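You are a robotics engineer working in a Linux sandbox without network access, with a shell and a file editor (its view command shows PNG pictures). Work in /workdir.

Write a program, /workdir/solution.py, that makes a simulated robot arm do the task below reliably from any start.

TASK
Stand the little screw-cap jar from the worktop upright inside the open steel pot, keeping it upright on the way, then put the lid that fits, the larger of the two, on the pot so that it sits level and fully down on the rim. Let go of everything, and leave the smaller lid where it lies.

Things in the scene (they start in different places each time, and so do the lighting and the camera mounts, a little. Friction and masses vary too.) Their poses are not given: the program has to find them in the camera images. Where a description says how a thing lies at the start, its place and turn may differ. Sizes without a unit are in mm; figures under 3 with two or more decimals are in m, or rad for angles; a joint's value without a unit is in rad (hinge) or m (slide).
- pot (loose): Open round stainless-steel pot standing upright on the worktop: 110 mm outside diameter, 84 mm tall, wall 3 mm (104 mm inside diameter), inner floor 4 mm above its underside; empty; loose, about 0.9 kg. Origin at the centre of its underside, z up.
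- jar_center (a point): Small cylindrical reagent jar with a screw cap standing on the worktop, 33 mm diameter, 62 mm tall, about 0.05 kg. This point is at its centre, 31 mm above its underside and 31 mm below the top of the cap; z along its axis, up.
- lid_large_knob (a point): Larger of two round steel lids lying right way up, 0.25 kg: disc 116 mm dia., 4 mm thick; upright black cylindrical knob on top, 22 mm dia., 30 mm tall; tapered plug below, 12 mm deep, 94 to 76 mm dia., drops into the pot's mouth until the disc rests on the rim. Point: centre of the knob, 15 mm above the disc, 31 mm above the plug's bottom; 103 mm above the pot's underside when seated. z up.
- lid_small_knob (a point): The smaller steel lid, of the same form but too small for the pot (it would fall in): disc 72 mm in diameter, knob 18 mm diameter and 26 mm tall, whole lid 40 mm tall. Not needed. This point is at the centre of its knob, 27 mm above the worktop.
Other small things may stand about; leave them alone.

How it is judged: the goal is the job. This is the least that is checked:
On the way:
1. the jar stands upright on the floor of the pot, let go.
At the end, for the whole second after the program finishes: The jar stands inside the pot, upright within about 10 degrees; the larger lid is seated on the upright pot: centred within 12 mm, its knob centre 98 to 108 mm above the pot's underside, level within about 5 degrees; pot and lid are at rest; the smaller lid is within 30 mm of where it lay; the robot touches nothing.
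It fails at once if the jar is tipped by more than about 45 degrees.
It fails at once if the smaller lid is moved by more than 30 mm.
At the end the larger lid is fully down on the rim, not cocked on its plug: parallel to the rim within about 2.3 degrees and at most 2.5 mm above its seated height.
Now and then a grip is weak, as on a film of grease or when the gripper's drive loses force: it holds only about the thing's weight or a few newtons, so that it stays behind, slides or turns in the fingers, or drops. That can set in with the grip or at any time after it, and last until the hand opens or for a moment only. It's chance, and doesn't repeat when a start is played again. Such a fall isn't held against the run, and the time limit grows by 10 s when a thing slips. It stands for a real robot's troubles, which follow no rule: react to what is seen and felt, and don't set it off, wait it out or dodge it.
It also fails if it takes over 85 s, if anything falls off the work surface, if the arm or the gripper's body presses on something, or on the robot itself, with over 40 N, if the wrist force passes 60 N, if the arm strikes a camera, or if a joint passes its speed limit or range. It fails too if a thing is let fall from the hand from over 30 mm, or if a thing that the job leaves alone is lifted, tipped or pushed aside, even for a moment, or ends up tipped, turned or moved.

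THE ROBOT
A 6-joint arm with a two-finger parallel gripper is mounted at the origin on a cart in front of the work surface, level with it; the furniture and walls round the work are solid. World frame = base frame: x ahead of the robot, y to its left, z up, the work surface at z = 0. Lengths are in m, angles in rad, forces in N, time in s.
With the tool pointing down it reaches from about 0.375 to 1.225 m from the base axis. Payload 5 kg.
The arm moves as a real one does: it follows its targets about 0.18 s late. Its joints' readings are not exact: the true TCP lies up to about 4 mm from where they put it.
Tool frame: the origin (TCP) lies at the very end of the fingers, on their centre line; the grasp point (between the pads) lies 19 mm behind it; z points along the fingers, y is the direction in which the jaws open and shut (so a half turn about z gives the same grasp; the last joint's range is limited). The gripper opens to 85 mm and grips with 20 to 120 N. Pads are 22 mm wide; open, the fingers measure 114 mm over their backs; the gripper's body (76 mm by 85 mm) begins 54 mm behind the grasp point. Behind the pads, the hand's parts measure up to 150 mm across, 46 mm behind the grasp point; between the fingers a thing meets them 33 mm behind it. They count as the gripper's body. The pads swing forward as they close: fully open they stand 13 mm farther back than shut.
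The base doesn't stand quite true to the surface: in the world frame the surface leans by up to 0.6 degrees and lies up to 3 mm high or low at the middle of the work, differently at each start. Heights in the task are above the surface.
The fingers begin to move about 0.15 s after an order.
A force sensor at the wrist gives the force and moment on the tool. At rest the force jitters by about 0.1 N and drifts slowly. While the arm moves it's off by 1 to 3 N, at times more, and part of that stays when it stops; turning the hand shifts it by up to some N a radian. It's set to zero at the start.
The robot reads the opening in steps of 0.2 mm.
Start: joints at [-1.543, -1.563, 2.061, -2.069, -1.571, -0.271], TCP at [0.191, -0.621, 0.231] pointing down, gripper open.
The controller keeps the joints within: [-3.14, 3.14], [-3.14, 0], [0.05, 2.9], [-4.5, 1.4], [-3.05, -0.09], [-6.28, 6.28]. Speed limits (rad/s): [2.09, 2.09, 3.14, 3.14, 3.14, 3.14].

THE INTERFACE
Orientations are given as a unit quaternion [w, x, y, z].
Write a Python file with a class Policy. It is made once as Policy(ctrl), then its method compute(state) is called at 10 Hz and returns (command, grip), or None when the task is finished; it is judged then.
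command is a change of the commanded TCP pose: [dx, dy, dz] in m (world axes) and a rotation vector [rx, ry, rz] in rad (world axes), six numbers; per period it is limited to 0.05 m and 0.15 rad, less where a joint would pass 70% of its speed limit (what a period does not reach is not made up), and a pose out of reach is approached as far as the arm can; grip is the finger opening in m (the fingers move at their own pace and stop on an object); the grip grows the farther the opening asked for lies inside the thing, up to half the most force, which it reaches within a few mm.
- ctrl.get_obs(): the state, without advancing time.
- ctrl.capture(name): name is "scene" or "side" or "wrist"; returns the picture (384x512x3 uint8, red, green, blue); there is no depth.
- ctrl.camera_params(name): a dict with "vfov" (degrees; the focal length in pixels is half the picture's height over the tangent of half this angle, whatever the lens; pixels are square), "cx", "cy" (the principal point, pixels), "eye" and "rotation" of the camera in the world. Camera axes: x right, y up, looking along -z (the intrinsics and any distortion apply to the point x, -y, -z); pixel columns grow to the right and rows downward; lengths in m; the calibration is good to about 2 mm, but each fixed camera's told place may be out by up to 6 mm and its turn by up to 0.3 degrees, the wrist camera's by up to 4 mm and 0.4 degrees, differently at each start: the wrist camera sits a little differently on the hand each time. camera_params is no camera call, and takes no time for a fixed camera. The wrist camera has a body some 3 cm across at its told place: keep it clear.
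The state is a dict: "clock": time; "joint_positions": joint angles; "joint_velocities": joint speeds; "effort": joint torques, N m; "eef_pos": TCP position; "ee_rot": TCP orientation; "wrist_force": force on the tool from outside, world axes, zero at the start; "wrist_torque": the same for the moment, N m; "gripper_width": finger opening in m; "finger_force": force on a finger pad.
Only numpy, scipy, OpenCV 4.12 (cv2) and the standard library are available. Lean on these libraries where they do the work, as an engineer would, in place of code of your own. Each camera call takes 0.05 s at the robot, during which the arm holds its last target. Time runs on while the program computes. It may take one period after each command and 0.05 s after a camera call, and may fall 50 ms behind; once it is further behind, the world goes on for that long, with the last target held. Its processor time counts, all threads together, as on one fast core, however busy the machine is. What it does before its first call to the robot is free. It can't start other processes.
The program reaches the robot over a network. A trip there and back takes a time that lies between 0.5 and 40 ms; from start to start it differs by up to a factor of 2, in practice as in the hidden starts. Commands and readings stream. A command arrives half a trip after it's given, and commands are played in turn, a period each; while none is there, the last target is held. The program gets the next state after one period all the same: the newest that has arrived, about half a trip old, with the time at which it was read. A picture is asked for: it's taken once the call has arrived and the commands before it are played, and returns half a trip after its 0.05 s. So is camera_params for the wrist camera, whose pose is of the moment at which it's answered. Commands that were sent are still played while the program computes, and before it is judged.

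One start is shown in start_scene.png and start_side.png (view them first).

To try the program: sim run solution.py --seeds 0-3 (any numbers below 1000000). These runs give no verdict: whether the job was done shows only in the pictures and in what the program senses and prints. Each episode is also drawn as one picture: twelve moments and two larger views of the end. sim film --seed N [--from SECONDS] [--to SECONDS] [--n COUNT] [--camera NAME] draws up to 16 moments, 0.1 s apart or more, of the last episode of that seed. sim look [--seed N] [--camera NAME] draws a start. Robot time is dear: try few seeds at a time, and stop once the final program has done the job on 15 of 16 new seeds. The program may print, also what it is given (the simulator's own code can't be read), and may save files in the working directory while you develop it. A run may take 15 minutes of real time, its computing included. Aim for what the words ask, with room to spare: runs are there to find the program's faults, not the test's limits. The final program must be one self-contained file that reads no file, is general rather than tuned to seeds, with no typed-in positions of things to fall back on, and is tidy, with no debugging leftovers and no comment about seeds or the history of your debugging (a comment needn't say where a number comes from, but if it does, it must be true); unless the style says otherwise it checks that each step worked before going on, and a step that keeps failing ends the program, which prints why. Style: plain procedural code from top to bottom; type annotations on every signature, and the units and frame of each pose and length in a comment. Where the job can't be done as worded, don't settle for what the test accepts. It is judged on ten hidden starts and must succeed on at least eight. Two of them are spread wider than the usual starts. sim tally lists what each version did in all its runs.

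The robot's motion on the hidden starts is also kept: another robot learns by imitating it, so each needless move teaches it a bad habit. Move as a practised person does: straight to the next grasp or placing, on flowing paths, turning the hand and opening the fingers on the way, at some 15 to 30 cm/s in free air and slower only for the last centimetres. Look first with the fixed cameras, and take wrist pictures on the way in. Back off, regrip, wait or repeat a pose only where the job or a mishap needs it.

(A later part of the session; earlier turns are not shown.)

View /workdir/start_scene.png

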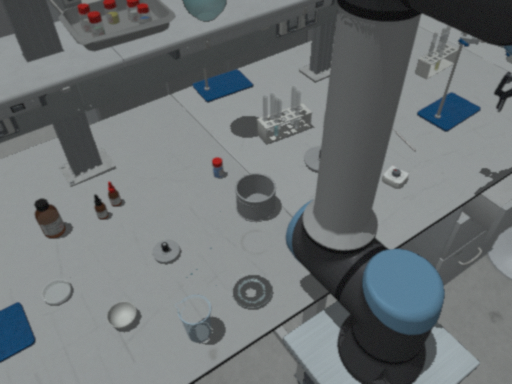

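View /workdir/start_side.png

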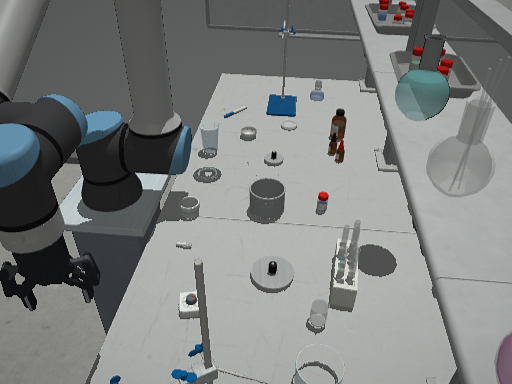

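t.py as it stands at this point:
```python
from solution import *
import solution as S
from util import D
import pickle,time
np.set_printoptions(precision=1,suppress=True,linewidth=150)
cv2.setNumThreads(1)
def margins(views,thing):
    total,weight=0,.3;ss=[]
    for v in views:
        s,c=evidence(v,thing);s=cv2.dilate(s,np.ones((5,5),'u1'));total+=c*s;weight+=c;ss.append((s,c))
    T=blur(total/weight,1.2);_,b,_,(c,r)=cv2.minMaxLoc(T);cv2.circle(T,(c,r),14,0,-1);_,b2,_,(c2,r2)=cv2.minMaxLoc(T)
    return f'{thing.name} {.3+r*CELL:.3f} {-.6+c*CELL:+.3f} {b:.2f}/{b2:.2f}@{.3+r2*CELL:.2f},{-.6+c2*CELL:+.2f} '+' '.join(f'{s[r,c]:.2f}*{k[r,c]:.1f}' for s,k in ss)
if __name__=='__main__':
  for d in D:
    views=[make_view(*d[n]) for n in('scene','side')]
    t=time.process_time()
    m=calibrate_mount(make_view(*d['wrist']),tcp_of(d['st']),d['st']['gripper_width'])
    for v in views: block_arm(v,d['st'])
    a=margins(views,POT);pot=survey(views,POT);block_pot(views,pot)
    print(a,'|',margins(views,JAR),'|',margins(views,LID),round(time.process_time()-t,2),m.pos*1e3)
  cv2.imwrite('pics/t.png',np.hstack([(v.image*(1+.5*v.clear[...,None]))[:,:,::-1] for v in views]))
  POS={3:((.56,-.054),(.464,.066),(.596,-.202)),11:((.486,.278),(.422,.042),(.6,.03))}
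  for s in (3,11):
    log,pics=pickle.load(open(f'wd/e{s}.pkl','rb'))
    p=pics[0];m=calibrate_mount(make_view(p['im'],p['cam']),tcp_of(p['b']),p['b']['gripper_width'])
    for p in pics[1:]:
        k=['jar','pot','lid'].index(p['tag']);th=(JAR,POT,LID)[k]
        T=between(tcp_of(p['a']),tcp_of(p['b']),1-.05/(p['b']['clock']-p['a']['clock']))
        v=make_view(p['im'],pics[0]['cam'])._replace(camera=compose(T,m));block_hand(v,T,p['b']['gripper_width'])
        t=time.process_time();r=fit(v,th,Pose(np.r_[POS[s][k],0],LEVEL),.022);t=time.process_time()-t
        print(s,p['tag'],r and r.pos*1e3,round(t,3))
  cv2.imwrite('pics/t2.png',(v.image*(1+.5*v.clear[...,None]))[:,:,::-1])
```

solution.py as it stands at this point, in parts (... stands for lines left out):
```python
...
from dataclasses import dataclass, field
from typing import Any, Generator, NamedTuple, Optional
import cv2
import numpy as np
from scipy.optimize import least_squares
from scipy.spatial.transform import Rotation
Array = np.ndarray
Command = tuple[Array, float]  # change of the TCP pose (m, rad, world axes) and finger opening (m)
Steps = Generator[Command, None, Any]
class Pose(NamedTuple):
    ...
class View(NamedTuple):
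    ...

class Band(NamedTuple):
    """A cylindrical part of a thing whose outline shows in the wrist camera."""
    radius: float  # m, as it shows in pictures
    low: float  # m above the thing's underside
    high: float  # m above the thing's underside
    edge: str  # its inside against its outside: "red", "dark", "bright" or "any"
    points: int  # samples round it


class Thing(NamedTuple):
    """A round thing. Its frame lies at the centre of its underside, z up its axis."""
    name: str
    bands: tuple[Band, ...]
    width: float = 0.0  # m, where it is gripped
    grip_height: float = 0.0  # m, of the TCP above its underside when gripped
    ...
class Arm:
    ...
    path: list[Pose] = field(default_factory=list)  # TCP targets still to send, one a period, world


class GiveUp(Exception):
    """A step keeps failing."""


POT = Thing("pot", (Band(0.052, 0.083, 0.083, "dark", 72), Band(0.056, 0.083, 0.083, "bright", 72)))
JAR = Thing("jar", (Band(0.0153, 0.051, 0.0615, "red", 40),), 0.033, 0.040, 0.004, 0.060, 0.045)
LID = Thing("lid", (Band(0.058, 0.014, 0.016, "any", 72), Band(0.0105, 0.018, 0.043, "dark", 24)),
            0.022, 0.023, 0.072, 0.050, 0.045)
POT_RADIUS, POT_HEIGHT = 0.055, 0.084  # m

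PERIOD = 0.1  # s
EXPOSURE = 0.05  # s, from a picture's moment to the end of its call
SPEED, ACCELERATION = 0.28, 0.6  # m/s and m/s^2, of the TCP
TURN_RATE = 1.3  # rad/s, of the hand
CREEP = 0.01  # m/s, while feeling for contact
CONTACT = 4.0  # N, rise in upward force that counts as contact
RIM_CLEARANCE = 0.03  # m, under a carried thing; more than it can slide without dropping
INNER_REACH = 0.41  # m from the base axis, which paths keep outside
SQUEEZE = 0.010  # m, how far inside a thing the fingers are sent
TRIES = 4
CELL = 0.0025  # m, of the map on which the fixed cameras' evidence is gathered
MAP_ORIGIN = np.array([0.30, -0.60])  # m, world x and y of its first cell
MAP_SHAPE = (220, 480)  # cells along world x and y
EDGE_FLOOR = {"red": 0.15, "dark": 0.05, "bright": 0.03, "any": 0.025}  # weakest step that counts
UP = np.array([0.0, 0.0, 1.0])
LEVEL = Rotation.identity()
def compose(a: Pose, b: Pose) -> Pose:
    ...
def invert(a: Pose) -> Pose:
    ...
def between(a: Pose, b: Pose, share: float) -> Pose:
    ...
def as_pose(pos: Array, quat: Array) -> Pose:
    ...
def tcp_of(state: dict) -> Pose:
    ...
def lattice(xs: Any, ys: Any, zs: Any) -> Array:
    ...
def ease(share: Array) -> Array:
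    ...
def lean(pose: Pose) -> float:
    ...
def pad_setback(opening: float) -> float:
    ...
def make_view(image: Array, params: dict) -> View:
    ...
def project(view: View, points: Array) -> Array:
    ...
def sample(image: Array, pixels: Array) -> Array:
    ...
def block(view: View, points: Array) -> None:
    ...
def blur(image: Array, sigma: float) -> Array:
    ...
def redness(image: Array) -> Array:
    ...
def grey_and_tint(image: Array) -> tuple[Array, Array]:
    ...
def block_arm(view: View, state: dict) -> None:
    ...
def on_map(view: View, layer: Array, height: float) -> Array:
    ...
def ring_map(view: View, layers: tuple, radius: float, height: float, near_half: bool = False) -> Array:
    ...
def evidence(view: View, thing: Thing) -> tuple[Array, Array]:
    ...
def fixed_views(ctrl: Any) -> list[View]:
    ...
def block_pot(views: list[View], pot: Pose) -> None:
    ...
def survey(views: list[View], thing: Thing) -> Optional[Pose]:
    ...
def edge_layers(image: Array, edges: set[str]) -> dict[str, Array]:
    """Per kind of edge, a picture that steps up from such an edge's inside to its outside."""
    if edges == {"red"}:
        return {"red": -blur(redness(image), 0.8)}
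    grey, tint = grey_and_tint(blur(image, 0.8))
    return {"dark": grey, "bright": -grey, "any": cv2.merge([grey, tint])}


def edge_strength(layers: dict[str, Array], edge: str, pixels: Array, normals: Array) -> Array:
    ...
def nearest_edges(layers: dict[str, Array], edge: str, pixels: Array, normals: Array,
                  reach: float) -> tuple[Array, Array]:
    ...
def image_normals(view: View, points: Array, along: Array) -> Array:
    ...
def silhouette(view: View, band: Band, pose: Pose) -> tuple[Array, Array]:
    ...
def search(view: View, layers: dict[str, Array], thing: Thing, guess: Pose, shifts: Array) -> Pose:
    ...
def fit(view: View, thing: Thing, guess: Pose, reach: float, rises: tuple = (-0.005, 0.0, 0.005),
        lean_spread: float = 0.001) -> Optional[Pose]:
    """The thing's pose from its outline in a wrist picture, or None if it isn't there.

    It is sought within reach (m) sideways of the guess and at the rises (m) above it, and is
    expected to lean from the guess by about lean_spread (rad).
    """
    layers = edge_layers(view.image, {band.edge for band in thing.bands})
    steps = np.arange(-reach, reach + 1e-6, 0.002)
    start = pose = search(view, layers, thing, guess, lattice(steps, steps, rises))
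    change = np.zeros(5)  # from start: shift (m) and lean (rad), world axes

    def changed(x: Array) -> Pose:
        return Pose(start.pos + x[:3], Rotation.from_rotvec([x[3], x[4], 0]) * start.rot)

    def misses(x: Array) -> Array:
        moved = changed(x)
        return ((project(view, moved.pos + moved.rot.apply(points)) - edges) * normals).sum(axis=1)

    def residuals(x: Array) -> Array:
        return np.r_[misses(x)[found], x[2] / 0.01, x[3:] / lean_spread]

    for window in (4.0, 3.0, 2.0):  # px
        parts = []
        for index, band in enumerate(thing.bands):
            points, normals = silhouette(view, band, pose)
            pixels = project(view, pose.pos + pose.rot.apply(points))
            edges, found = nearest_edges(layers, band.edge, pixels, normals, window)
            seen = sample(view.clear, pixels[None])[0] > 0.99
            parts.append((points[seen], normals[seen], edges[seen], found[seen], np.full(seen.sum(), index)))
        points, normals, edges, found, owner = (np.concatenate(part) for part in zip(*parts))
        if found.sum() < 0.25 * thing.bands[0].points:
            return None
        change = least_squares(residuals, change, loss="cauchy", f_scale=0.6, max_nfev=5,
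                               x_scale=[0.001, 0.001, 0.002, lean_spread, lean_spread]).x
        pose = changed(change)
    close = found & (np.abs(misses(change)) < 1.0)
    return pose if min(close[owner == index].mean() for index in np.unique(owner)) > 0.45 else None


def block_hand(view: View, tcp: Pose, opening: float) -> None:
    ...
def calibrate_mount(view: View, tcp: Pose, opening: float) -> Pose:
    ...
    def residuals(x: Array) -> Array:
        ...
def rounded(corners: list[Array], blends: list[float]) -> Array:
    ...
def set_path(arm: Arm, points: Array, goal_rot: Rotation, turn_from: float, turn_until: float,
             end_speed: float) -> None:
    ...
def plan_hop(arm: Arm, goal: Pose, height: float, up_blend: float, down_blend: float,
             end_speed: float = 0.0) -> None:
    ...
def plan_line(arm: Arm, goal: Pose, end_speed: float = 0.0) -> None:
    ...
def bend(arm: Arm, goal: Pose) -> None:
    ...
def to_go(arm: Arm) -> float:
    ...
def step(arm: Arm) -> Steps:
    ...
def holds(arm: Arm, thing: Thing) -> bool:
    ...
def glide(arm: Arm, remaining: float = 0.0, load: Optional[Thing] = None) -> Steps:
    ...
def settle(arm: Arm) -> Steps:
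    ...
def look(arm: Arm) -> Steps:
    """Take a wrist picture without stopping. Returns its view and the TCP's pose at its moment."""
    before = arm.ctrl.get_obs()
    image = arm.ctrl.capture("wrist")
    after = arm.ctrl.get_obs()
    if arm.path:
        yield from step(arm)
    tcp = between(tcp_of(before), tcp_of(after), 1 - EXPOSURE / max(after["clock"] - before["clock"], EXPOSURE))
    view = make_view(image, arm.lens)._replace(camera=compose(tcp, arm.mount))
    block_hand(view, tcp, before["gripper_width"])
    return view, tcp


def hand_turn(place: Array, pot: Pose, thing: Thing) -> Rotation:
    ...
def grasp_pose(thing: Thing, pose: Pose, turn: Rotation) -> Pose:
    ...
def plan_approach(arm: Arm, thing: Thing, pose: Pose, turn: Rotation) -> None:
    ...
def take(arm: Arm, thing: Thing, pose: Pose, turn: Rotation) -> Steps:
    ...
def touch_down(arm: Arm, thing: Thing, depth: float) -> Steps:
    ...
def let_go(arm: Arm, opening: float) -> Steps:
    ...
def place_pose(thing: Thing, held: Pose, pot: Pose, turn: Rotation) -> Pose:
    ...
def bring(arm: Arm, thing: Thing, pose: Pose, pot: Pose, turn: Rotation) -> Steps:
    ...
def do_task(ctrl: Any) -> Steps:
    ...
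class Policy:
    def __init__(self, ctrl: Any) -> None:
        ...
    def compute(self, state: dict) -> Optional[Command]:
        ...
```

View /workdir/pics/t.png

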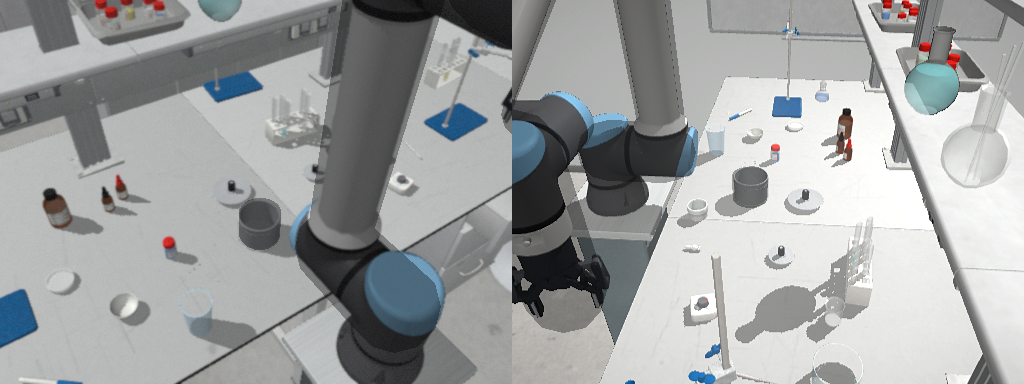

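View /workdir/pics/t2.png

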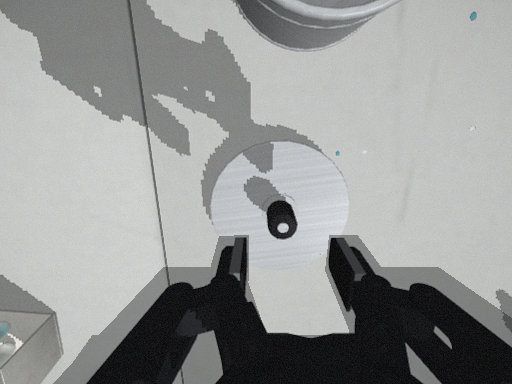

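```bash
cd /workdir; python3 - <<'E'
s=open('solution.py').read()
s=s.replace('''    grey, tint = grey_and_tint(blur(image, 0.8))
    return {"dark": grey, "bright": -grey, "any": cv2.merge([grey, tint])}''','''    red, green, blue = cv2.split(blur(image, 0.8) / float(np.median(image[::8, ::8])))
    grey = (red + green + blue) / 3
    return {"dark": grey, "bright": -grey, "any": cv2.merge([grey, blur(2 * (blue - green), 0.8)])}''')
open('solution.py','w').write(s)
E
cat > t.py <<'E'
from solution import *
import pickle
np.set_printoptions(precision=1,suppress=True,linewidth=150)
POS={3:((.56,-.054),(.464,.066),(.596,-.202)),11:((.486,.278),(.422,.042),(.6,.03))}
out=[]
for s in (3,11):
    log,pics=pickle.load(open(f'wd/e{s}.pkl','rb'))
    p=pics[0];m=calibrate_mount(make_view(p['im'],p['cam']),tcp_of(p['b']),p['b']['gripper_width']);print(m.pos*1e3)
    for p in pics[6:11:2]:
        T=between(tcp_of(p['a']),tcp_of(p['b']),1-.05/(p['b']['clock']-p['a']['clock']))
        v=make_view(p['im'],pics[0]['cam'])._replace(camera=compose(T,m));block_hand(v,T,p['b']['gripper_width'])
        c={3:(.459,.0665,-.004),11:(.424,.044,-.008)}[s]
        r=fit(v,POT._replace(bands=POT.bands[:1]),Pose(np.array(c),LEVEL),.002,(0,));print(r and r.pos*1e3)
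        a=np.linspace(0,2*np.pi,1000);rr=np.arange(.044,.064,.0001)
        P=(r.pos if r else c)+np.stack([rr[:,None]*np.cos(a),rr[:,None]*np.sin(a),.083+0*rr[:,None]*a],-1)
        o=sample(v.image,project(v,P))[:,:,::-1]*1.5
        for k in(80,110):o[k,::8]=(0,255,0)
        out.append(o.clip(0,255).astype('u1'))
cv2.imwrite('pics/t.png',np.vstack(out))
E
python3 t.py
```

View /workdir/pics/t.png

```text
[  88.3  -17.7 -142.6]
[459.4  65.5  -1.2]
[459.2  66.3  -2.6]
[461.   64.5  -3.3]
[  88.3  -18.4 -143.1]
[423.9  44.3  -7. ]
[424.7  43.3 -12.3]
[423.   48.6  -6.5]
```

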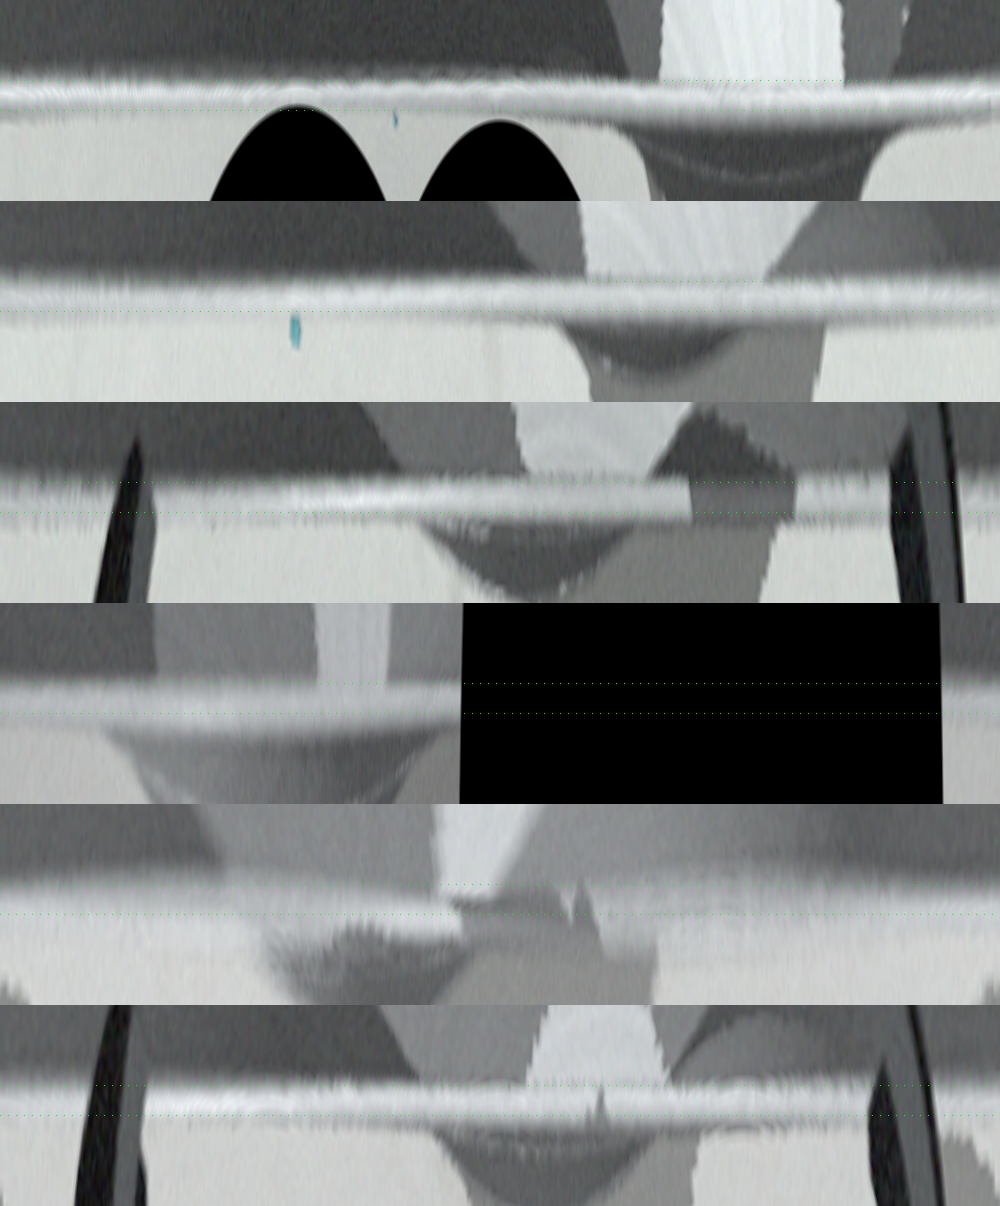

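```bash
cd /workdir; python3 - <<'E'
s=open('solution.py').read()
s=s.replace('''    points: int  # samples round it
''','''    points: int  # samples round it
    needed: float = 0.45  # share of its visible samples that must lie on an edge
''')
s=s.replace('Band(0.052, 0.083, 0.083, "dark", 72), Band(0.056, 0.083, 0.083, "bright", 72)','Band(0.0514, 0.082, 0.082, "dark", 72), Band(0.0556, 0.082, 0.082, "bright", 72, 0.15)')
s=s.replace('''    return pose if min(close[owner == index].mean() for index in np.unique(owner)) > 0.45 else None''','''    matched = all(close[owner == i].mean() > thing.bands[i].needed for i in np.unique(owner))
    return pose if matched else None''')
s=s.replace("EXPOSURE = 0.05  # s, from a picture's moment to the end of its call","PICTURE_AGE = 0.065  # s, from the middle of a picture's exposure to the end of its call")
s=s.replace('1 - EXPOSURE / max(after["clock"] - before["clock"], EXPOSURE))','1 - PICTURE_AGE / max(after["clock"] - before["clock"], 0.05))')
open('solution.py','w').write(s)
E
sed -i 's/1-.05\//1-.065\//' surv.py; python3 surv.py 2>&1| tail -29
cat > mkdev.py <<'E'
src=open('solution.py').read()
src+='''

# ---- development logging ----
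import pickle as _pk
_L=dict(states=[],fits=[],fixed=[])
_fit=fit
def fit(view,thing,guess,*a,**k):
    r=_fit(view,thing,guess,*a,**k)
    t=_C.get_obs()['clock']
    _L['fits'].append((t,thing.name,view.image.astype('u1'),view.camera.pos,view.camera.rot.as_quat(),view.focal,view.centre,view.clear.astype('u1'),guess.pos,guess.rot.as_quat(),a,k,r and (r.pos,r.rot.as_quat())))
    print(f'{t:.1f} {thing.name}', None if r is None else f'{np.round(r.pos*1e3,1)} d={np.round((r.pos-guess.pos)*1e3,1)} lean {np.degrees(lean(r)):.1f}')
    return r
_P=Policy
class _Ctl:
    def __init__(s,c): s.c=c; s.get_obs=c.get_obs; s.camera_params=c.camera_params
    def capture(s,n):
        im=s.c.capture(n)
        if n!='wrist': _L['fixed'].append((n,im,s.c.camera_params(n),s.c.get_obs()))
        return im
class Policy:
    def __init__(s,c):
        global _C
        _C=c; s.p=_P(_Ctl(c))
    def compute(s,st):
        try: r=s.p.compute(st)
        except Exception:
            import traceback; traceback.print_exc(); r=None
        _L['states'].append((st,r))
        if r is None:
            key=int(abs(_L['fixed'][0][2]['eye'][0])*1e7)%100000
            print('log',key); _pk.dump(_L,open(f'/workdir/logs/{key}.pkl','wb'))
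        return r
'''
open('dev.py','w').write(src)
E
mkdir -p logs; python3 mkdev.py; sim run dev.py --seeds 0-1
```

```text
pot 0.422 +0.042 0.59/0.19@0.45,-0.35 0.71*1.0 0.67*1.0 | jar 0.485 +0.278 0.68/0.38@0.76,+0.31 0.79*1.0 0.80*1.0 | lid 0.600 +0.030 0.51/0.27@0.35,-0.42 0.47*1.0 0.74*1.0 0.66 [  88.3  -18.4 -143.2]
3 jar None 0.006
3 jar [555.9 -60.6  -0.7] 0.019
3 jar [557.2 -59.1  -2.1] 0.018
3 jar [556.9 -59.2  -1.5] 0.018
3 jar [556.5 -59.5  -2. ] 0.02
3 pot None 0.034
3 pot None 0.036
3 pot [460.4  64.2  -0. ] 0.034
3 pot [460.5  64.3  -0.3] 0.035
3 pot [460.4  64.5  -0.6] 0.034
3 lid [ 600.6 -211.6  -11.9] 0.032
3 lid [ 595.5 -207.1   -5.3] 0.03
3 lid [ 596.5 -207.8   -6.1] 0.032
3 lid [ 596.8 -208.1   -5.6] 0.03
11 jar [482.3 276.3  -5.2] 0.018
11 jar [485.4 280.4 -10.6] 0.02
11 jar [484.5 278.5  -4.6] 0.018
11 jar [484.5 278.5  -5.2] 0.018
11 jar [483.3 277.9  -3.6] 0.019
11 pot [424.1  48.2  -4.2] 0.03
11 pot [424.1  47.8  -6.1] 0.033
11 pot [424.5  48.2  -8.2] 0.035
11 pot [423.3  49.2  -5.4] 0.031
11 pot [423.   48.7  -4.7] 0.033
11 lid [601.7  31.6  -9.8] 0.026
11 lid [600.4  31.1  -9.9] 0.028
11 lid [600.1  30.4  -8.3] 0.029
11 lid [600.1  30.   -7.8] 0.029
seed 0: ran (18.07 s, 0.24 s of it while the program computed)
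  peaks (forces smoothed over 0.04 s; joint_speed as a share of its limit): {'wrist_N': 18.36, 'joint_speed': 0.46}
  printed:
    4.4 jar [589.1 338.2   8.8] d=[-10.9  -6.8   8.8] lean 0.0
    4.9 jar [594.2 344.9   5.4] d=[ 5.1  6.6 -3.4] lean 0.0
    6.4 jar [592.7 343.9  39.5] d=[-1.4 -0.8  0.1] lean 0.0
    7.6 jar [559.9 129.3 112.9] d=[-0.2 -0.1  0.3] lean 0.0
    7.6 pot [549.7  80.   11.3] d=[-0.3  7.5 11.3] lean 0.0
    10.6 pot [548.1  74.2   5. ] d=[-1.7 -5.8 -6.2] lean 0.0
    10.6 jar [551.8  79.7   7.1] d=[ 3.8  5.6 -1.9] lean 0.0
    11.2 lid [ 5.033e+02 -1.047e+02 -5.000e-01] d=[ 0.8  0.3 -0.5] lean 0.0
    11.7 lid [ 502.3 -104.4    2. ] d=[-1.   0.4  2.5] lean 0.0
    13.2 lid [ 501.7 -104.3   31.7] d=[-0.5  0.  -2.4] lean 0.7
    14.2 lid [540.3  39.9 116.5] d=[ 0.6  0.1 -0.6] lean 1.0
    16.8 lid [547.8  73.8  71.9] d=[-0.2 -0.4 -5.1] lean 1.2
    log 2704
seed 1: ran (16.42 s, 0.23 s of it while the program computed)
  peaks (forces smoothed over 0.04 s; joint_speed as a share of its limit): {'wrist_N': 26.11, 'joint_speed': 0.46}
  printed:
    4.0 jar [637.4 166.9   3.5] d=[-15.1  -5.6   3.5] lean 0.0
    4.4 jar [643.5 173.2  -1.8] d=[ 6.1  6.3 -5.2] lean 0.0
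    6.0 jar [640.8 172.4  30.9] d=[-2.6 -0.8  1.5] lean 0.0
    6.8 jar [553.1  94.  113.1] d=[ 0.1  0.  -0.2] lean 0.0
    6.8 pot [ 5.083e+02  6.670e+01 -1.000e-01] d=[-4.2  6.7 -0.1] lean 0.0
    8.9 pot [505.3  65.   -3. ] d=[-3.  -1.6 -2.9] lean 0.0
    8.9 jar [510.4  66.2   2.6] d=[5.1 1.2 1.6] lean 0.0
    9.8 lid [413.9 290.4  -3.5] d=[-8.6 -2.1 -3.5] lean 0.0
    10.2 lid [414.4 291.4  -2.4] d=[0.4 1.  1.1] lean 0.0
    11.8 lid [413.7 290.9  29.9] d=[-0.5 -0.4  0.3] lean 2.1
    13.0 lid [492.5  99.8 109.8] d=[ 0.5  0.4 -0.9] lean 1.8
    15.1 lid [505.9  64.7  68.2] d=[ 0.5 -0.3 -0.8] lean 1.7
    log 61406
seed 0 drawn, picture: /workdir/pics/film_19_0.png
seed 1 drawn, picture: /workdir/pics/film_19_1.png
2 run
```

View /workdir/pics/film_19_0.png

```bash
cd /workdir; cat > show.py <<'E'
import sys,pickle
from solution import *
import solution as S
np.set_printoptions(precision=1,suppress=True,linewidth=170)
L=pickle.load(open(f'logs/{sys.argv[1]}.pkl','rb'))
t0,t1=(float(sys.argv[2]),float(sys.argv[3])) if len(sys.argv)>2 else (0,0)
c=L['states'][0][0]['eef_pos'].copy()
for st,r in L['states']:
    if r is not None:c+=r[0][:3]
    if t0<=st['clock']<=t1: print(f"{st['clock']:.2f}",st['eef_pos']*1e3,c*1e3,st['wrist_force'],f"w {st['gripper_width']*1e3:.1f} {r and r[1]*1e3} ff {st['finger_force']:.1f}")
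ims=[]
for t,n,im,cp,cq,f,ce,cl,gp,gq,a,k,r in L['fits']:
    v=View(im.astype('f4'),Pose(cp,Rotation.from_quat(cq)),f,ce,cl);o=(im*1.4).clip(0,255).astype('u1')[:,:,::-1].copy()
    th={'jar':JAR,'pot':POT,'lid':LID}[n];p=Pose(r[0],Rotation.from_quat(r[1])) if r else Pose(gp,Rotation.from_quat(gq))
    for b in th.bands:
        for u in project(v,p.pos+p.rot.apply(silhouette(v,b,p)[0])): cv2.circle(o,tuple(u.round().astype(int)),1 if not r else 0,(0,255,0) if r else (255,0,255),-1)
    cv2.putText(o,f'{t:.1f} {n}',(5,20),0,.7,(0,255,255),2);ims.append(o)
if len(sys.argv)>4: ims=ims[int(sys.argv[4]):]
ims=ims[:16]
while len(ims)%4: ims.append(0*ims[0])
cv2.imwrite('pics/t.png',np.vstack([np.hstack(ims[i:i+4]) for i in range(0,len(ims),4)]))
E
python3 show.py 2704 3.5 18
```

View /workdir/pics/t.png

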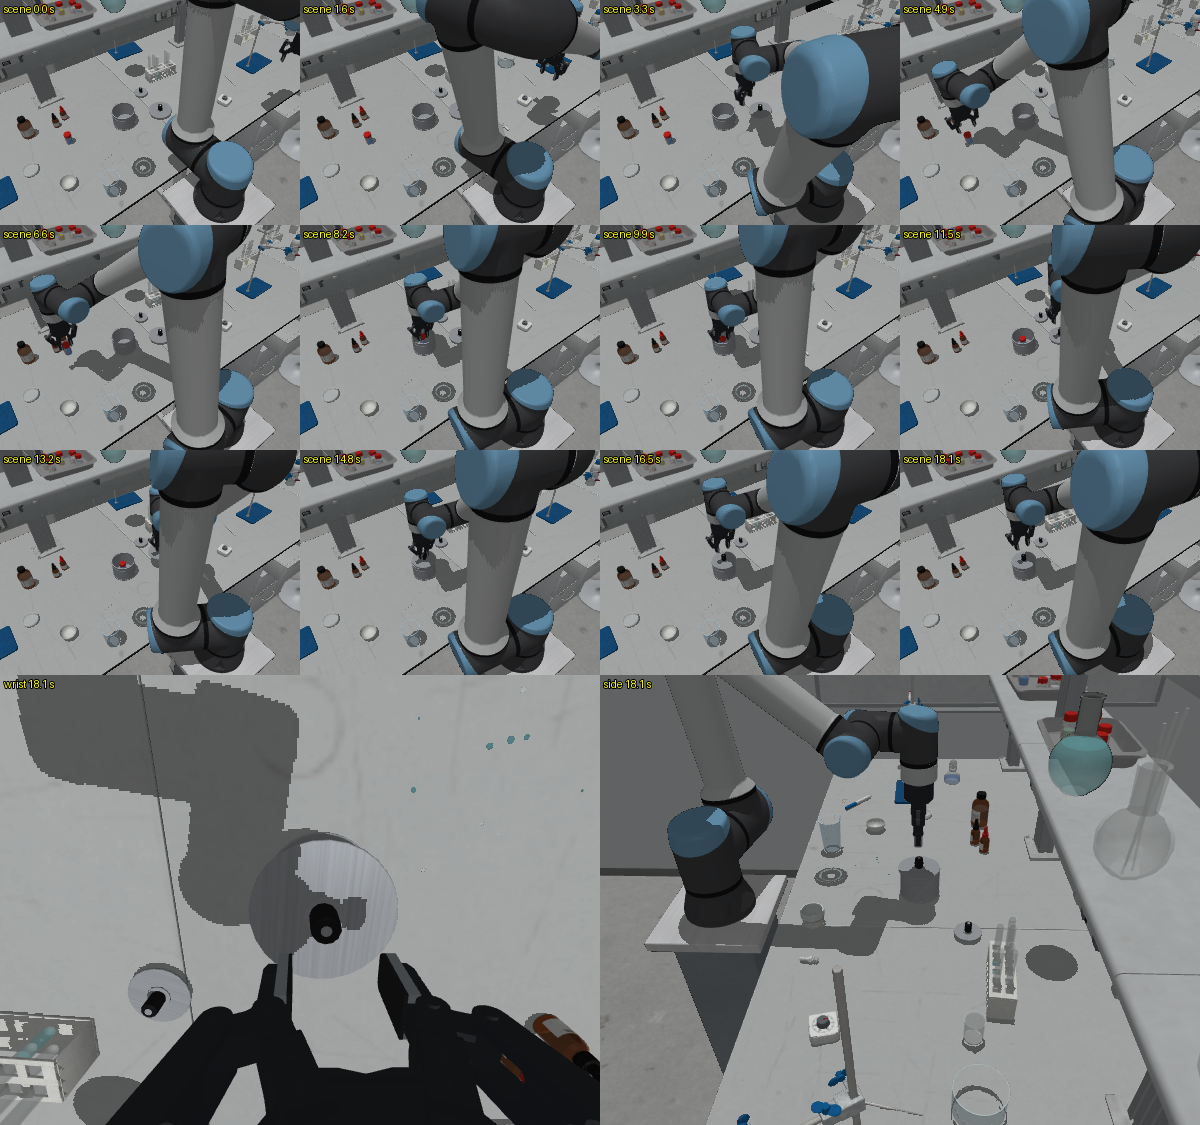

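```text
3.53 [482.9  65.6 169.5] [512.4 137.8 162.7] [ 0.9 -0.5 -1.1] w 59.9 60.0 ff 0.0
3.63 [493.7  91.2 167.2] [523.2 163.4 160.4] [-0.3 -0.7 -1.2] w 59.9 60.0 ff 0.0
3.73 [504.6 116.8 165. ] [534.  189.  158.1] [ 0.3 -0.6 -0. ] w 59.9 60.0 ff 0.0
3.83 [515.4 142.4 162.7] [544.9 214.6 155.8] [ 0.7 -0.9  0.3] w 59.9 60.0 ff 0.0
3.93 [526.2 168.  160.4] [555.7 240.2 153.5] [-0.2 -0.3 -0.8] w 59.9 60.0 ff 0.0
4.03 [537.  193.6 158.1] [566.5 265.8 151.2] [-0.3 -0.5  0.4] w 59.9 60.0 ff 0.0
4.13 [547.8 219.2 155.8] [577.3 291.4 148.8] [ 0.3 -2.3 -0.2] w 59.9 60.0 ff 0.0
4.23 [558.6 244.8 153.4] [587.2 314.8 142.6] [ 0.2 -1.4  0.2] w 59.9 60.0 ff 0.0
4.39 [573.3 280.2 150. ] [593.  330.4 130.6] [-0.3 -0.3  0.1] w 59.9 60.0 ff 0.0
4.49 [581.  298.6 146.3] [594.5 338.8 112.9] [ 0.5 -0.1  0.4] w 59.9 60.0 ff 0.0
4.59 [588.2 316.3 138.4] [592.9 340.5  91.2] [1.1 0.1 0.4] w 59.9 60.0 ff 0.0
4.69 [592.4 329.4 124.9] [590.3 338.9  74.7] [ 0.5 -0.3  1.1] w 59.9 60.0 ff 0.0
4.86 [592.9 338.4  98.5] [589.7 338.9  63.6] [ 0.6 -0.6 -0.3] w 59.9 60.0 ff 0.0
4.96 [591.8 339.2  85.8] [590.9 340.6  55.9] [ 0.2 -0.6  0.1] w 59.9 60.0 ff 0.0
5.06 [590.7 339.1  73.3] [592.4 342.5  50.5] [ 0.1 -1.2 -0.9] w 59.9 60.0 ff 0.0
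5.16 [590.5 339.8  63.2] [593.7 344.2  47.1] [-0.6 -1.2 -1.1] w 59.9 60.0 ff 0.0
5.26 [591.4 341.2  55.8] [594.2 344.9  45.4] [ 0.4 -1.1 -0.2] w 59.9 60.0 ff 0.0
5.36 [592.6 342.8  50.7] [594.2 344.9  45.4] [ 0.3 -0.5 -0. ] w 59.9 23.0 ff 0.0
5.46 [593.5 344.   47.5] [594.2 344.9  45.4] [ 0.1 -0.9 -0.2] w 59.9 23.0 ff 0.0
5.56 [594.  344.6  46.1] [594.2 344.9  45.4] [ 0.5 -0.7 -0.2] w 55.3 23.0 ff 0.0
5.66 [594.1 344.8  45.5] [594.2 344.9  45.4] [ 0.4 -0.7 -0.2] w 40.6 23.0 ff 0.0
5.76 [594.5 345.   45.8] [594.2 344.9  48.4] [ 0.5 -1.   3.6] w 30.9 23.0 ff 59.8
5.86 [594.5 344.9  45.8] [594.2 344.9  57.4] [ 0.7 -0.4  1.2] w 30.9 23.0 ff 59.5
5.96 [594.1 344.8  47.1] [594.2 344.9  72.3] [ 0.4 -0.7 -1.3] w 30.9 23.0 ff 59.3
6.06 [594.  344.8  52.3] [594.2 344.9  93.3] [ 0.5 -0.6 -1.5] w 32.4 23.0 ff 12.9
6.16 [594.  344.8  62.8] [593.9 342.8 118.3] [-0.1 -0.6 -1.4] w 32.4 23.0 ff 11.6
6.26 [594.2 344.7  79. ] [592.5 334.3 136.8] [-0.3 -1.  -1.2] w 32.4 23.0 ff 11.5
6.42 [594.5 343.2 109.7] [590.3 319.7 148.4] [-0.1 -0.  -0.9] w 32.4 23.0 ff 11.5
6.53 [593.4 338.6 124.1] [587.1 298.2 153.7] [-0.  -0.3 -0.6] w 32.4 23.0 ff 11.5
6.62 [592.  328.5 137.9] [583.1 271.2 154. ] [0.1 0.5 0.4] w 32.4 23.0 ff 11.5
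6.72 [589.7 312.1 147.4] [579.  243.8 154. ] [0.9 0.3 0.7] w 32.4 23.0 ff 11.5
6.83 [586.5 289.9 152. ] [574.6 216.2 154. ] [ 1.1 -0.3  0. ] w 32.4 23.0 ff 11.5
6.92 [582.8 264.2 153.5] [570.2 188.6 154. ] [-0.4 -0.2  0.2] w 32.4 23.0 ff 11.5
7.03 [578.7 237.3 154. ] [565.7 161.  154. ] [ 0.4 -1.  -0.4] w 32.4 23.0 ff 11.5
7.12 [574.3 209.9 154.1] [561.2 133.4 153.9] [-0.1 -0.3  0.3] w 32.4 23.0 ff 11.5
7.22 [569.9 182.3 154.1] [557.1 108.  150.6] [ 0.4 -0.5 -0.6] w 32.4 23.0 ff 11.5
7.33 [565.5 154.8 154. ] [554.1  89.9 140.7] [ 0.8 -0.5 -0.2] w 32.4 23.0 ff 11.5
7.42 [561.3 128.6 152.2] [552.3  78.5 124.3] [-0.4 -0.9  0.4] w 32.4 23.0 ff 11.5
7.58 [556.   98.7 143.4] [551.5  74.3 102.1] [ 0.6 -1.2 -0. ] w 32.4 23.0 ff 11.5
7.68 [554.4  87.4 133.5] [551.4  75.9  83.9] [-0.5 -1.3  0.9] w 32.4 23.0 ff 11.5
7.78 [553.1  79.7 117. ] [551.4  78.2  72.2] [ 0.5 -1.  -0.5] w 32.4 23.0 ff 11.5
7.88 [552.2  76.9  98.6] [551.3  80.   65.2] [ 0.2 -0.9 -0.5] w 32.4 23.0 ff 11.5
7.98 [551.6  77.3  83.3] [551.3  80.8  61.1] [-0.3 -1.  -1.3] w 32.4 23.0 ff 11.5
8.08 [551.4  78.7  72.6] [551.3  80.8  58.5] [ 0.4 -0.3 -1. ] w 32.4 23.0 ff 11.5
8.18 [551.2  79.9  65.8] [551.3  80.8  56.9] [ 0.2 -0.4 -0.7] w 32.4 23.0 ff 11.5
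8.28 [551.2  80.5  61.4] [551.3  80.8  55.9] [ 0.3 -0.6 -0.8] w 32.4 23.0 ff 11.5
8.38 [551.2  80.7  58.7] [551.3  80.8  54.9] [ 0.1 -0.7 -0.5] w 32.4 23.0 ff 11.5
8.48 [551.3  80.8  57. ] [551.3  80.8  53.9] [ 0.3 -0.7 -0.3] w 32.4 23.0 ff 11.5
8.58 [551.3  80.8  55.7] [551.3  80.8  52.9] [ 0.3 -0.5 -0.6] w 32.4 23.0 ff 11.5
8.68 [551.3  80.8  54.7] [551.3  80.8  51.9] [ 0.2 -0.7 -0.6] w 32.4 23.0 ff 11.5
8.78 [551.3  80.8  53.7] [551.3  80.8  50.9] [ 0.6 -0.6 -0.5] w 32.4 23.0 ff 11.5
8.88 [551.3  80.8  52.7] [551.3  80.8  49.9] [ 0.2 -0.6 -0.6] w 32.4 23.0 ff 11.5
8.98 [551.3  80.8  51.7] [551.3  80.8  48.9] [ 0.1 -0.9 -0.2] w 32.4 23.0 ff 11.5
9.08 [551.3  80.8  50.7] [551.3  80.8  47.9] [-0.1 -0.9 -0.3] w 32.4 23.0 ff 11.5
9.18 [551.3  80.8  49.7] [551.3  80.8  46.9] [ 0.1 -0.8 -0.3] w 32.4 23.0 ff 11.5
9.28 [551.3  80.8  48.6] [551.3  80.8  45.9] [ 0.3 -0.7 -0.2] w 32.4 23.0 ff 11.5
9.38 [551.3  80.8  47.7] [551.3  80.8  44.9] [ 0.4 -0.6  1.2] w 32.4 23.0 ff 11.8
9.48 [551.4  80.8  46.7] [551.3  80.8  44.9] [ 0.3 -0.8  1.2] w 32.4 45.0 ff 11.6
9.58 [552.   80.7  46.3] [551.3  80.8  44.9] [-1.3 -0.6 15.6] w 31.1 45.0 ff 59.0
9.68 [552.   80.7  45.8] [551.3  80.8  44.9] [ 0.2 -0.9 -0. ] w 35.7 45.0 ff 0.0
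9.78 [551.4  80.8  45. ] [551.3  80.8  47.9] [ 0.2 -0.9 -0.2] w 44.8 45.0 ff 0.0
9.88 [551.3  80.8  45. ] [551.3  80.8  56.5] [ 0.3 -1.  -0.4] w 45.1 45.0 ff 0.0
9.98 [551.2  80.8  46.5] [551.3  80.8  71.1] [ 0.  -0.6 -0.8] w 45.1 45.0 ff 0.0
10.08 [551.2  80.8  51.7] [551.3  80.8  91.4] [ 0.4 -0.3 -1. ] w 45.1 45.0 ff 0.0
10.18 [551.2  80.8  61.9] [550.7  78.3 114. ] [ 0.1 -0.2 -1.2] w 45.1 45.0 ff 0.0
10.28 [551.4  80.6  77.6] [548.5  70.  130.1] [ 0.1 -0.7 -0.9] w 45.1 45.0 ff 0.0
10.38 [551.3  79.2  97.1] [544.8  55.9 140. ] [ 0.4 -0.1 -0.2] w 45.1 45.0 ff 0.0
10.55 [549.6  71.9 123.4] [539.3  35.1 143.9] [0.8 0.1 0.7] w 45.1 50.0 ff 0.0
10.65 [547.2  63.4 132.6] [532.5   9.1 144. ] [0.9 0.1 0.8] w 45.1 50.0 ff 0.0
10.75 [543.3  48.2 139.3] [525.5 -17.6 144. ] [ 0.3 -0.3  1.2] w 49.3 50.0 ff 0.0
10.85 [537.8  26.9 142.6] [518.5 -44.3 144. ] [ 0.  -0.7 -0.3] w 50.0 50.0 ff 0.0
10.95 [531.4   2.1 143.6] [511.9 -69.3 141.2] [ 1.1 -0.9 -0. ] w 50.0 50.0 ff 0.0
11.05 [524.7 -23.8 143.9] [507.1 -87.3 131.9] [ 1.3 -0.5  0.3] w 50.0 50.0 ff 0.0
11.22 [515.  -59.7 141.7] [504.2 -98.9 116.5] [-0.5 -0.3 -0.2] w 50.0 50.0 ff 0.0
11.32 [511.1 -74.8 136.8] [ 502.9 -104.5   93.5] [-0.2 -1.4  1. ] w 50.0 50.0 ff 0.0
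11.42 [507.6 -88.5 126. ] [ 503.  -104.8   70.4] [ 0.  -2.2  0.4] w 50.0 50.0 ff 0.0
11.52 [505.4 -98.2 108.8] [ 503.2 -104.8   53. ] [-0.1 -1.7  0.1] w 50.0 50.0 ff 0.0
11.68 [ 503.5 -103.7   79.4] [ 503.2 -104.7   41.3] [-0.  -1.5  0.1] w 50.0 50.0 ff 0.0
11.78 [ 503.5 -104.6   65.1] [ 502.9 -104.6   33.8] [ 0.4 -1.1  0.1] w 50.0 50.0 ff 0.0
11.88 [ 503.3 -104.8   51.7] [ 502.6 -104.5   29.1] [ 0.  -1.2 -0.7] w 50.0 50.0 ff 0.0
11.97 [ 503.1 -104.7   41.3] [ 502.4 -104.4   26.3] [ 0.4 -1.1 -0.7] w 50.0 50.0 ff 0.0
12.07 [ 502.8 -104.6   34.1] [ 502.3 -104.4   25. ] [ 0.5 -0.4 -0.5] w 50.0 50.0 ff 0.0
12.18 [ 502.6 -104.5   29.5] [ 502.3 -104.4   25. ] [ 0.3 -0.8 -0.6] w 50.0 11.999999999999998 ff 0.0
12.28 [ 502.3 -104.4   26.8] [ 502.3 -104.4   25. ] [ 0.1 -0.4 -0.3] w 50.0 11.999999999999998 ff 0.0
12.38 [ 502.3 -104.4   25.5] [ 502.3 -104.4   25. ] [ 0.1 -0.4 -0.3] w 45.3 11.999999999999998 ff 0.0
12.47 [ 502.3 -104.4   25.2] [ 502.3 -104.4   25. ] [ 0.1 -0.5  0.2] w 30.4 11.999999999999998 ff 0.0
12.57 [ 502.6 -104.5   25.3] [ 502.3 -104.4   28. ] [-1.3  0.4  7.3] w 20.0 11.999999999999998 ff 58.4
12.68 [ 502.6 -104.5   25.3] [ 502.3 -104.4   36.9] [ 1.  -0.9 -0.2] w 20.0 11.999999999999998 ff 58.6
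12.78 [ 502.1 -104.3   26.6] [ 502.3 -104.4   51.9] [ 0.3 -0.4 -3.3] w 20.0 11.999999999999998 ff 58.7
12.88 [ 502.  -104.2   31.8] [ 502.3 -104.4   72.9] [ 0.  -0.5 -3.4] w 20.0 11.999999999999998 ff 58.7
12.97 [ 502.  -104.2   42.3] [ 502.5 -103.7   98.7] [ 0.7 -0.9 -3.3] w 20.0 11.999999999999998 ff 58.7
13.07 [ 502.3 -104.3   58.5] [504.1 -97.4 119.6] [ 0.8 -0.5 -3.5] w 20.0 11.999999999999998 ff 58.7
13.23 [ 503.  -103.9   88.8] [507.3 -85.1 133.3] [ 0.2 -1.2 -2.6] w 20.0 11.999999999999998 ff 58.7
13.33 [ 503.6 -100.5  105. ] [512.3 -66.2 140.9] [ 0.1 -1.6 -2.3] w 20.0 11.999999999999998 ff 58.7
13.43 [505.9 -92.5 120.8] [518.9 -40.7 142.4] [-0.4 -1.5 -1. ] w 20.0 11.999999999999998 ff 58.7
13.53 [509.6 -78.5 132.4] [526.  -13.6 142.6] [-0.2 -1.1 -1.9] w 20.0 11.999999999999998 ff 58.7
13.63 [515.  -58.3 138.7] [533.   13.5 142.8] [-0.4 -1.4 -2.2] w 20.0 11.999999999999998 ff 58.7
13.73 [521.4 -34.  141.2] [539.3  38.  143.1] [-0.2 -0.8 -1.9] w 20.0 11.999999999999998 ff 58.7
13.83 [528.2  -7.9 142.2] [544.   56.6 142.8] [-0.4 -1.2 -2.2] w 20.0 11.999999999999998 ff 58.7
13.93 [534.6  17.4 142.7] [547.1  68.5 137. ] [-0.1 -0.4 -2.2] w 20.0 11.999999999999998 ff 58.7
14.03 [540.1  39.4 142.6] [548.4  73.6 125.8] [ 0.1  0.6 -1.4] w 20.0 11.999999999999998 ff 58.7
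14.20 [545.6  62.4 138.1] [548.5  74.1 116.9] [ 0.3  0.2 -1.7] w 20.0 11.999999999999998 ff 58.7
14.30 [547.3  68.8 132.1] [548.3  74.1 111. ] [ 0.5  0.2 -1.8] w 20.0 11.999999999999998 ff 58.7
14.40 [548.   72.2 123.7] [548.1  74.1 107.2] [ 0.7 -0.9 -2.7] w 20.0 11.999999999999998 ff 58.7
14.50 [548.   73.5 116.3] [548.   74.  105.1] [ 0.4 -0.1 -2.4] w 20.0 11.999999999999998 ff 58.7
14.60 [547.9  73.9 110.9] [548.   74.  104.1] [ 0.3 -0.4 -2.6] w 20.0 11.999999999999998 ff 58.7
14.70 [547.8  74.  107.3] [548.   74.  103.1] [ 0.4 -0.6 -2.7] w 20.0 11.999999999999998 ff 58.7
14.80 [547.8  74.1 105.2] [548.   74.  102.1] [ 0.3 -0.7 -2.4] w 20.0 11.999999999999998 ff 58.7
14.90 [547.8  74.1 103.9] [548.   74.  101.1] [ 0.2 -0.8 -2.3] w 20.0 11.999999999999998 ff 58.7
15.00 [547.8  74.1 102.8] [548.   74.  100.1] [ 0.2 -0.7 -2.4] w 20.0 11.999999999999998 ff 58.7
15.10 [547.8  74.1 101.7] [548.   74.   99.1] [ 0.3 -0.4 -2.1] w 20.0 11.999999999999998 ff 58.7
15.20 [547.8  74.1 100.7] [548.   74.   98.1] [ 0.1 -0.9 -2.2] w 20.0 11.999999999999998 ff 58.7
15.30 [547.8  74.1  99.7] [548.   74.   97.1] [ 0.3 -0.8 -2.4] w 20.0 11.999999999999998 ff 58.7
15.40 [547.8  74.1  98.7] [548.   74.   96.1] [ 0.2 -0.8 -2.3] w 20.0 11.999999999999998 ff 58.7
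15.50 [548.   74.   97.9] [548.   74.   97.9] [-1.8 -0.6  9.3] w 20.0 45.0 ff 60.0
15.60 [548.5  74.   97.5] [548.   74.   97.9] [-1.1 -0.3  9.6] w 20.0 45.0 ff 61.1
15.70 [548.2  74.   97.4] [548.   74.   97.9] [ 0.2 -0.6  0.1] w 24.6 45.0 ff 0.0
15.80 [548.   74.   97.7] [548.   74.  100.8] [ 0.4 -0.6  0. ] w 39.5 45.0 ff 0.0
15.90 [547.9  74.   98. ] [548.   74.  109.2] [ 0.4 -0.6 -0.3] w 45.1 45.0 ff 0.0
16.00 [547.9  74.1  99.5] [548.   74.  123.1] [ 0.3 -0.6 -0.4] w 45.1 45.0 ff 0.0
16.10 [547.8  74.1 104.5] [548.   74.  139.2] [ 0.6 -0.6 -0.8] w 45.1 45.0 ff 0.0
16.20 [547.9  74.  114.2] [548.   74.  150.4] [ 0.2 -1.  -1.1] w 45.1 45.0 ff 0.0
16.30 [548.1  74.  127.4] [548.  74. 158.] [ 0.5 -1.2 -0.1] w 45.1 45.0 ff 0.0
16.40 [548.3  74.  140.4] [548.   74.  163.2] [-0.3 -1.1  0.5] w 45.1 45.0 ff 0.0
16.50 [548.3  74.  150.6] [548.   74.  166.3] [ 0.4 -0.6  0.4] w 45.1 45.0 ff 0.0
16.60 [548.2  74.  158. ] [548.   74.  167.9] [ 0.1 -0.8  0.4] w 45.1 45.0 ff 0.0
16.70 [548.1  74.  162.9] [548.   74.  167.9] [ 0.  -0.4  0.2] w 45.1 None ff 0.0
```

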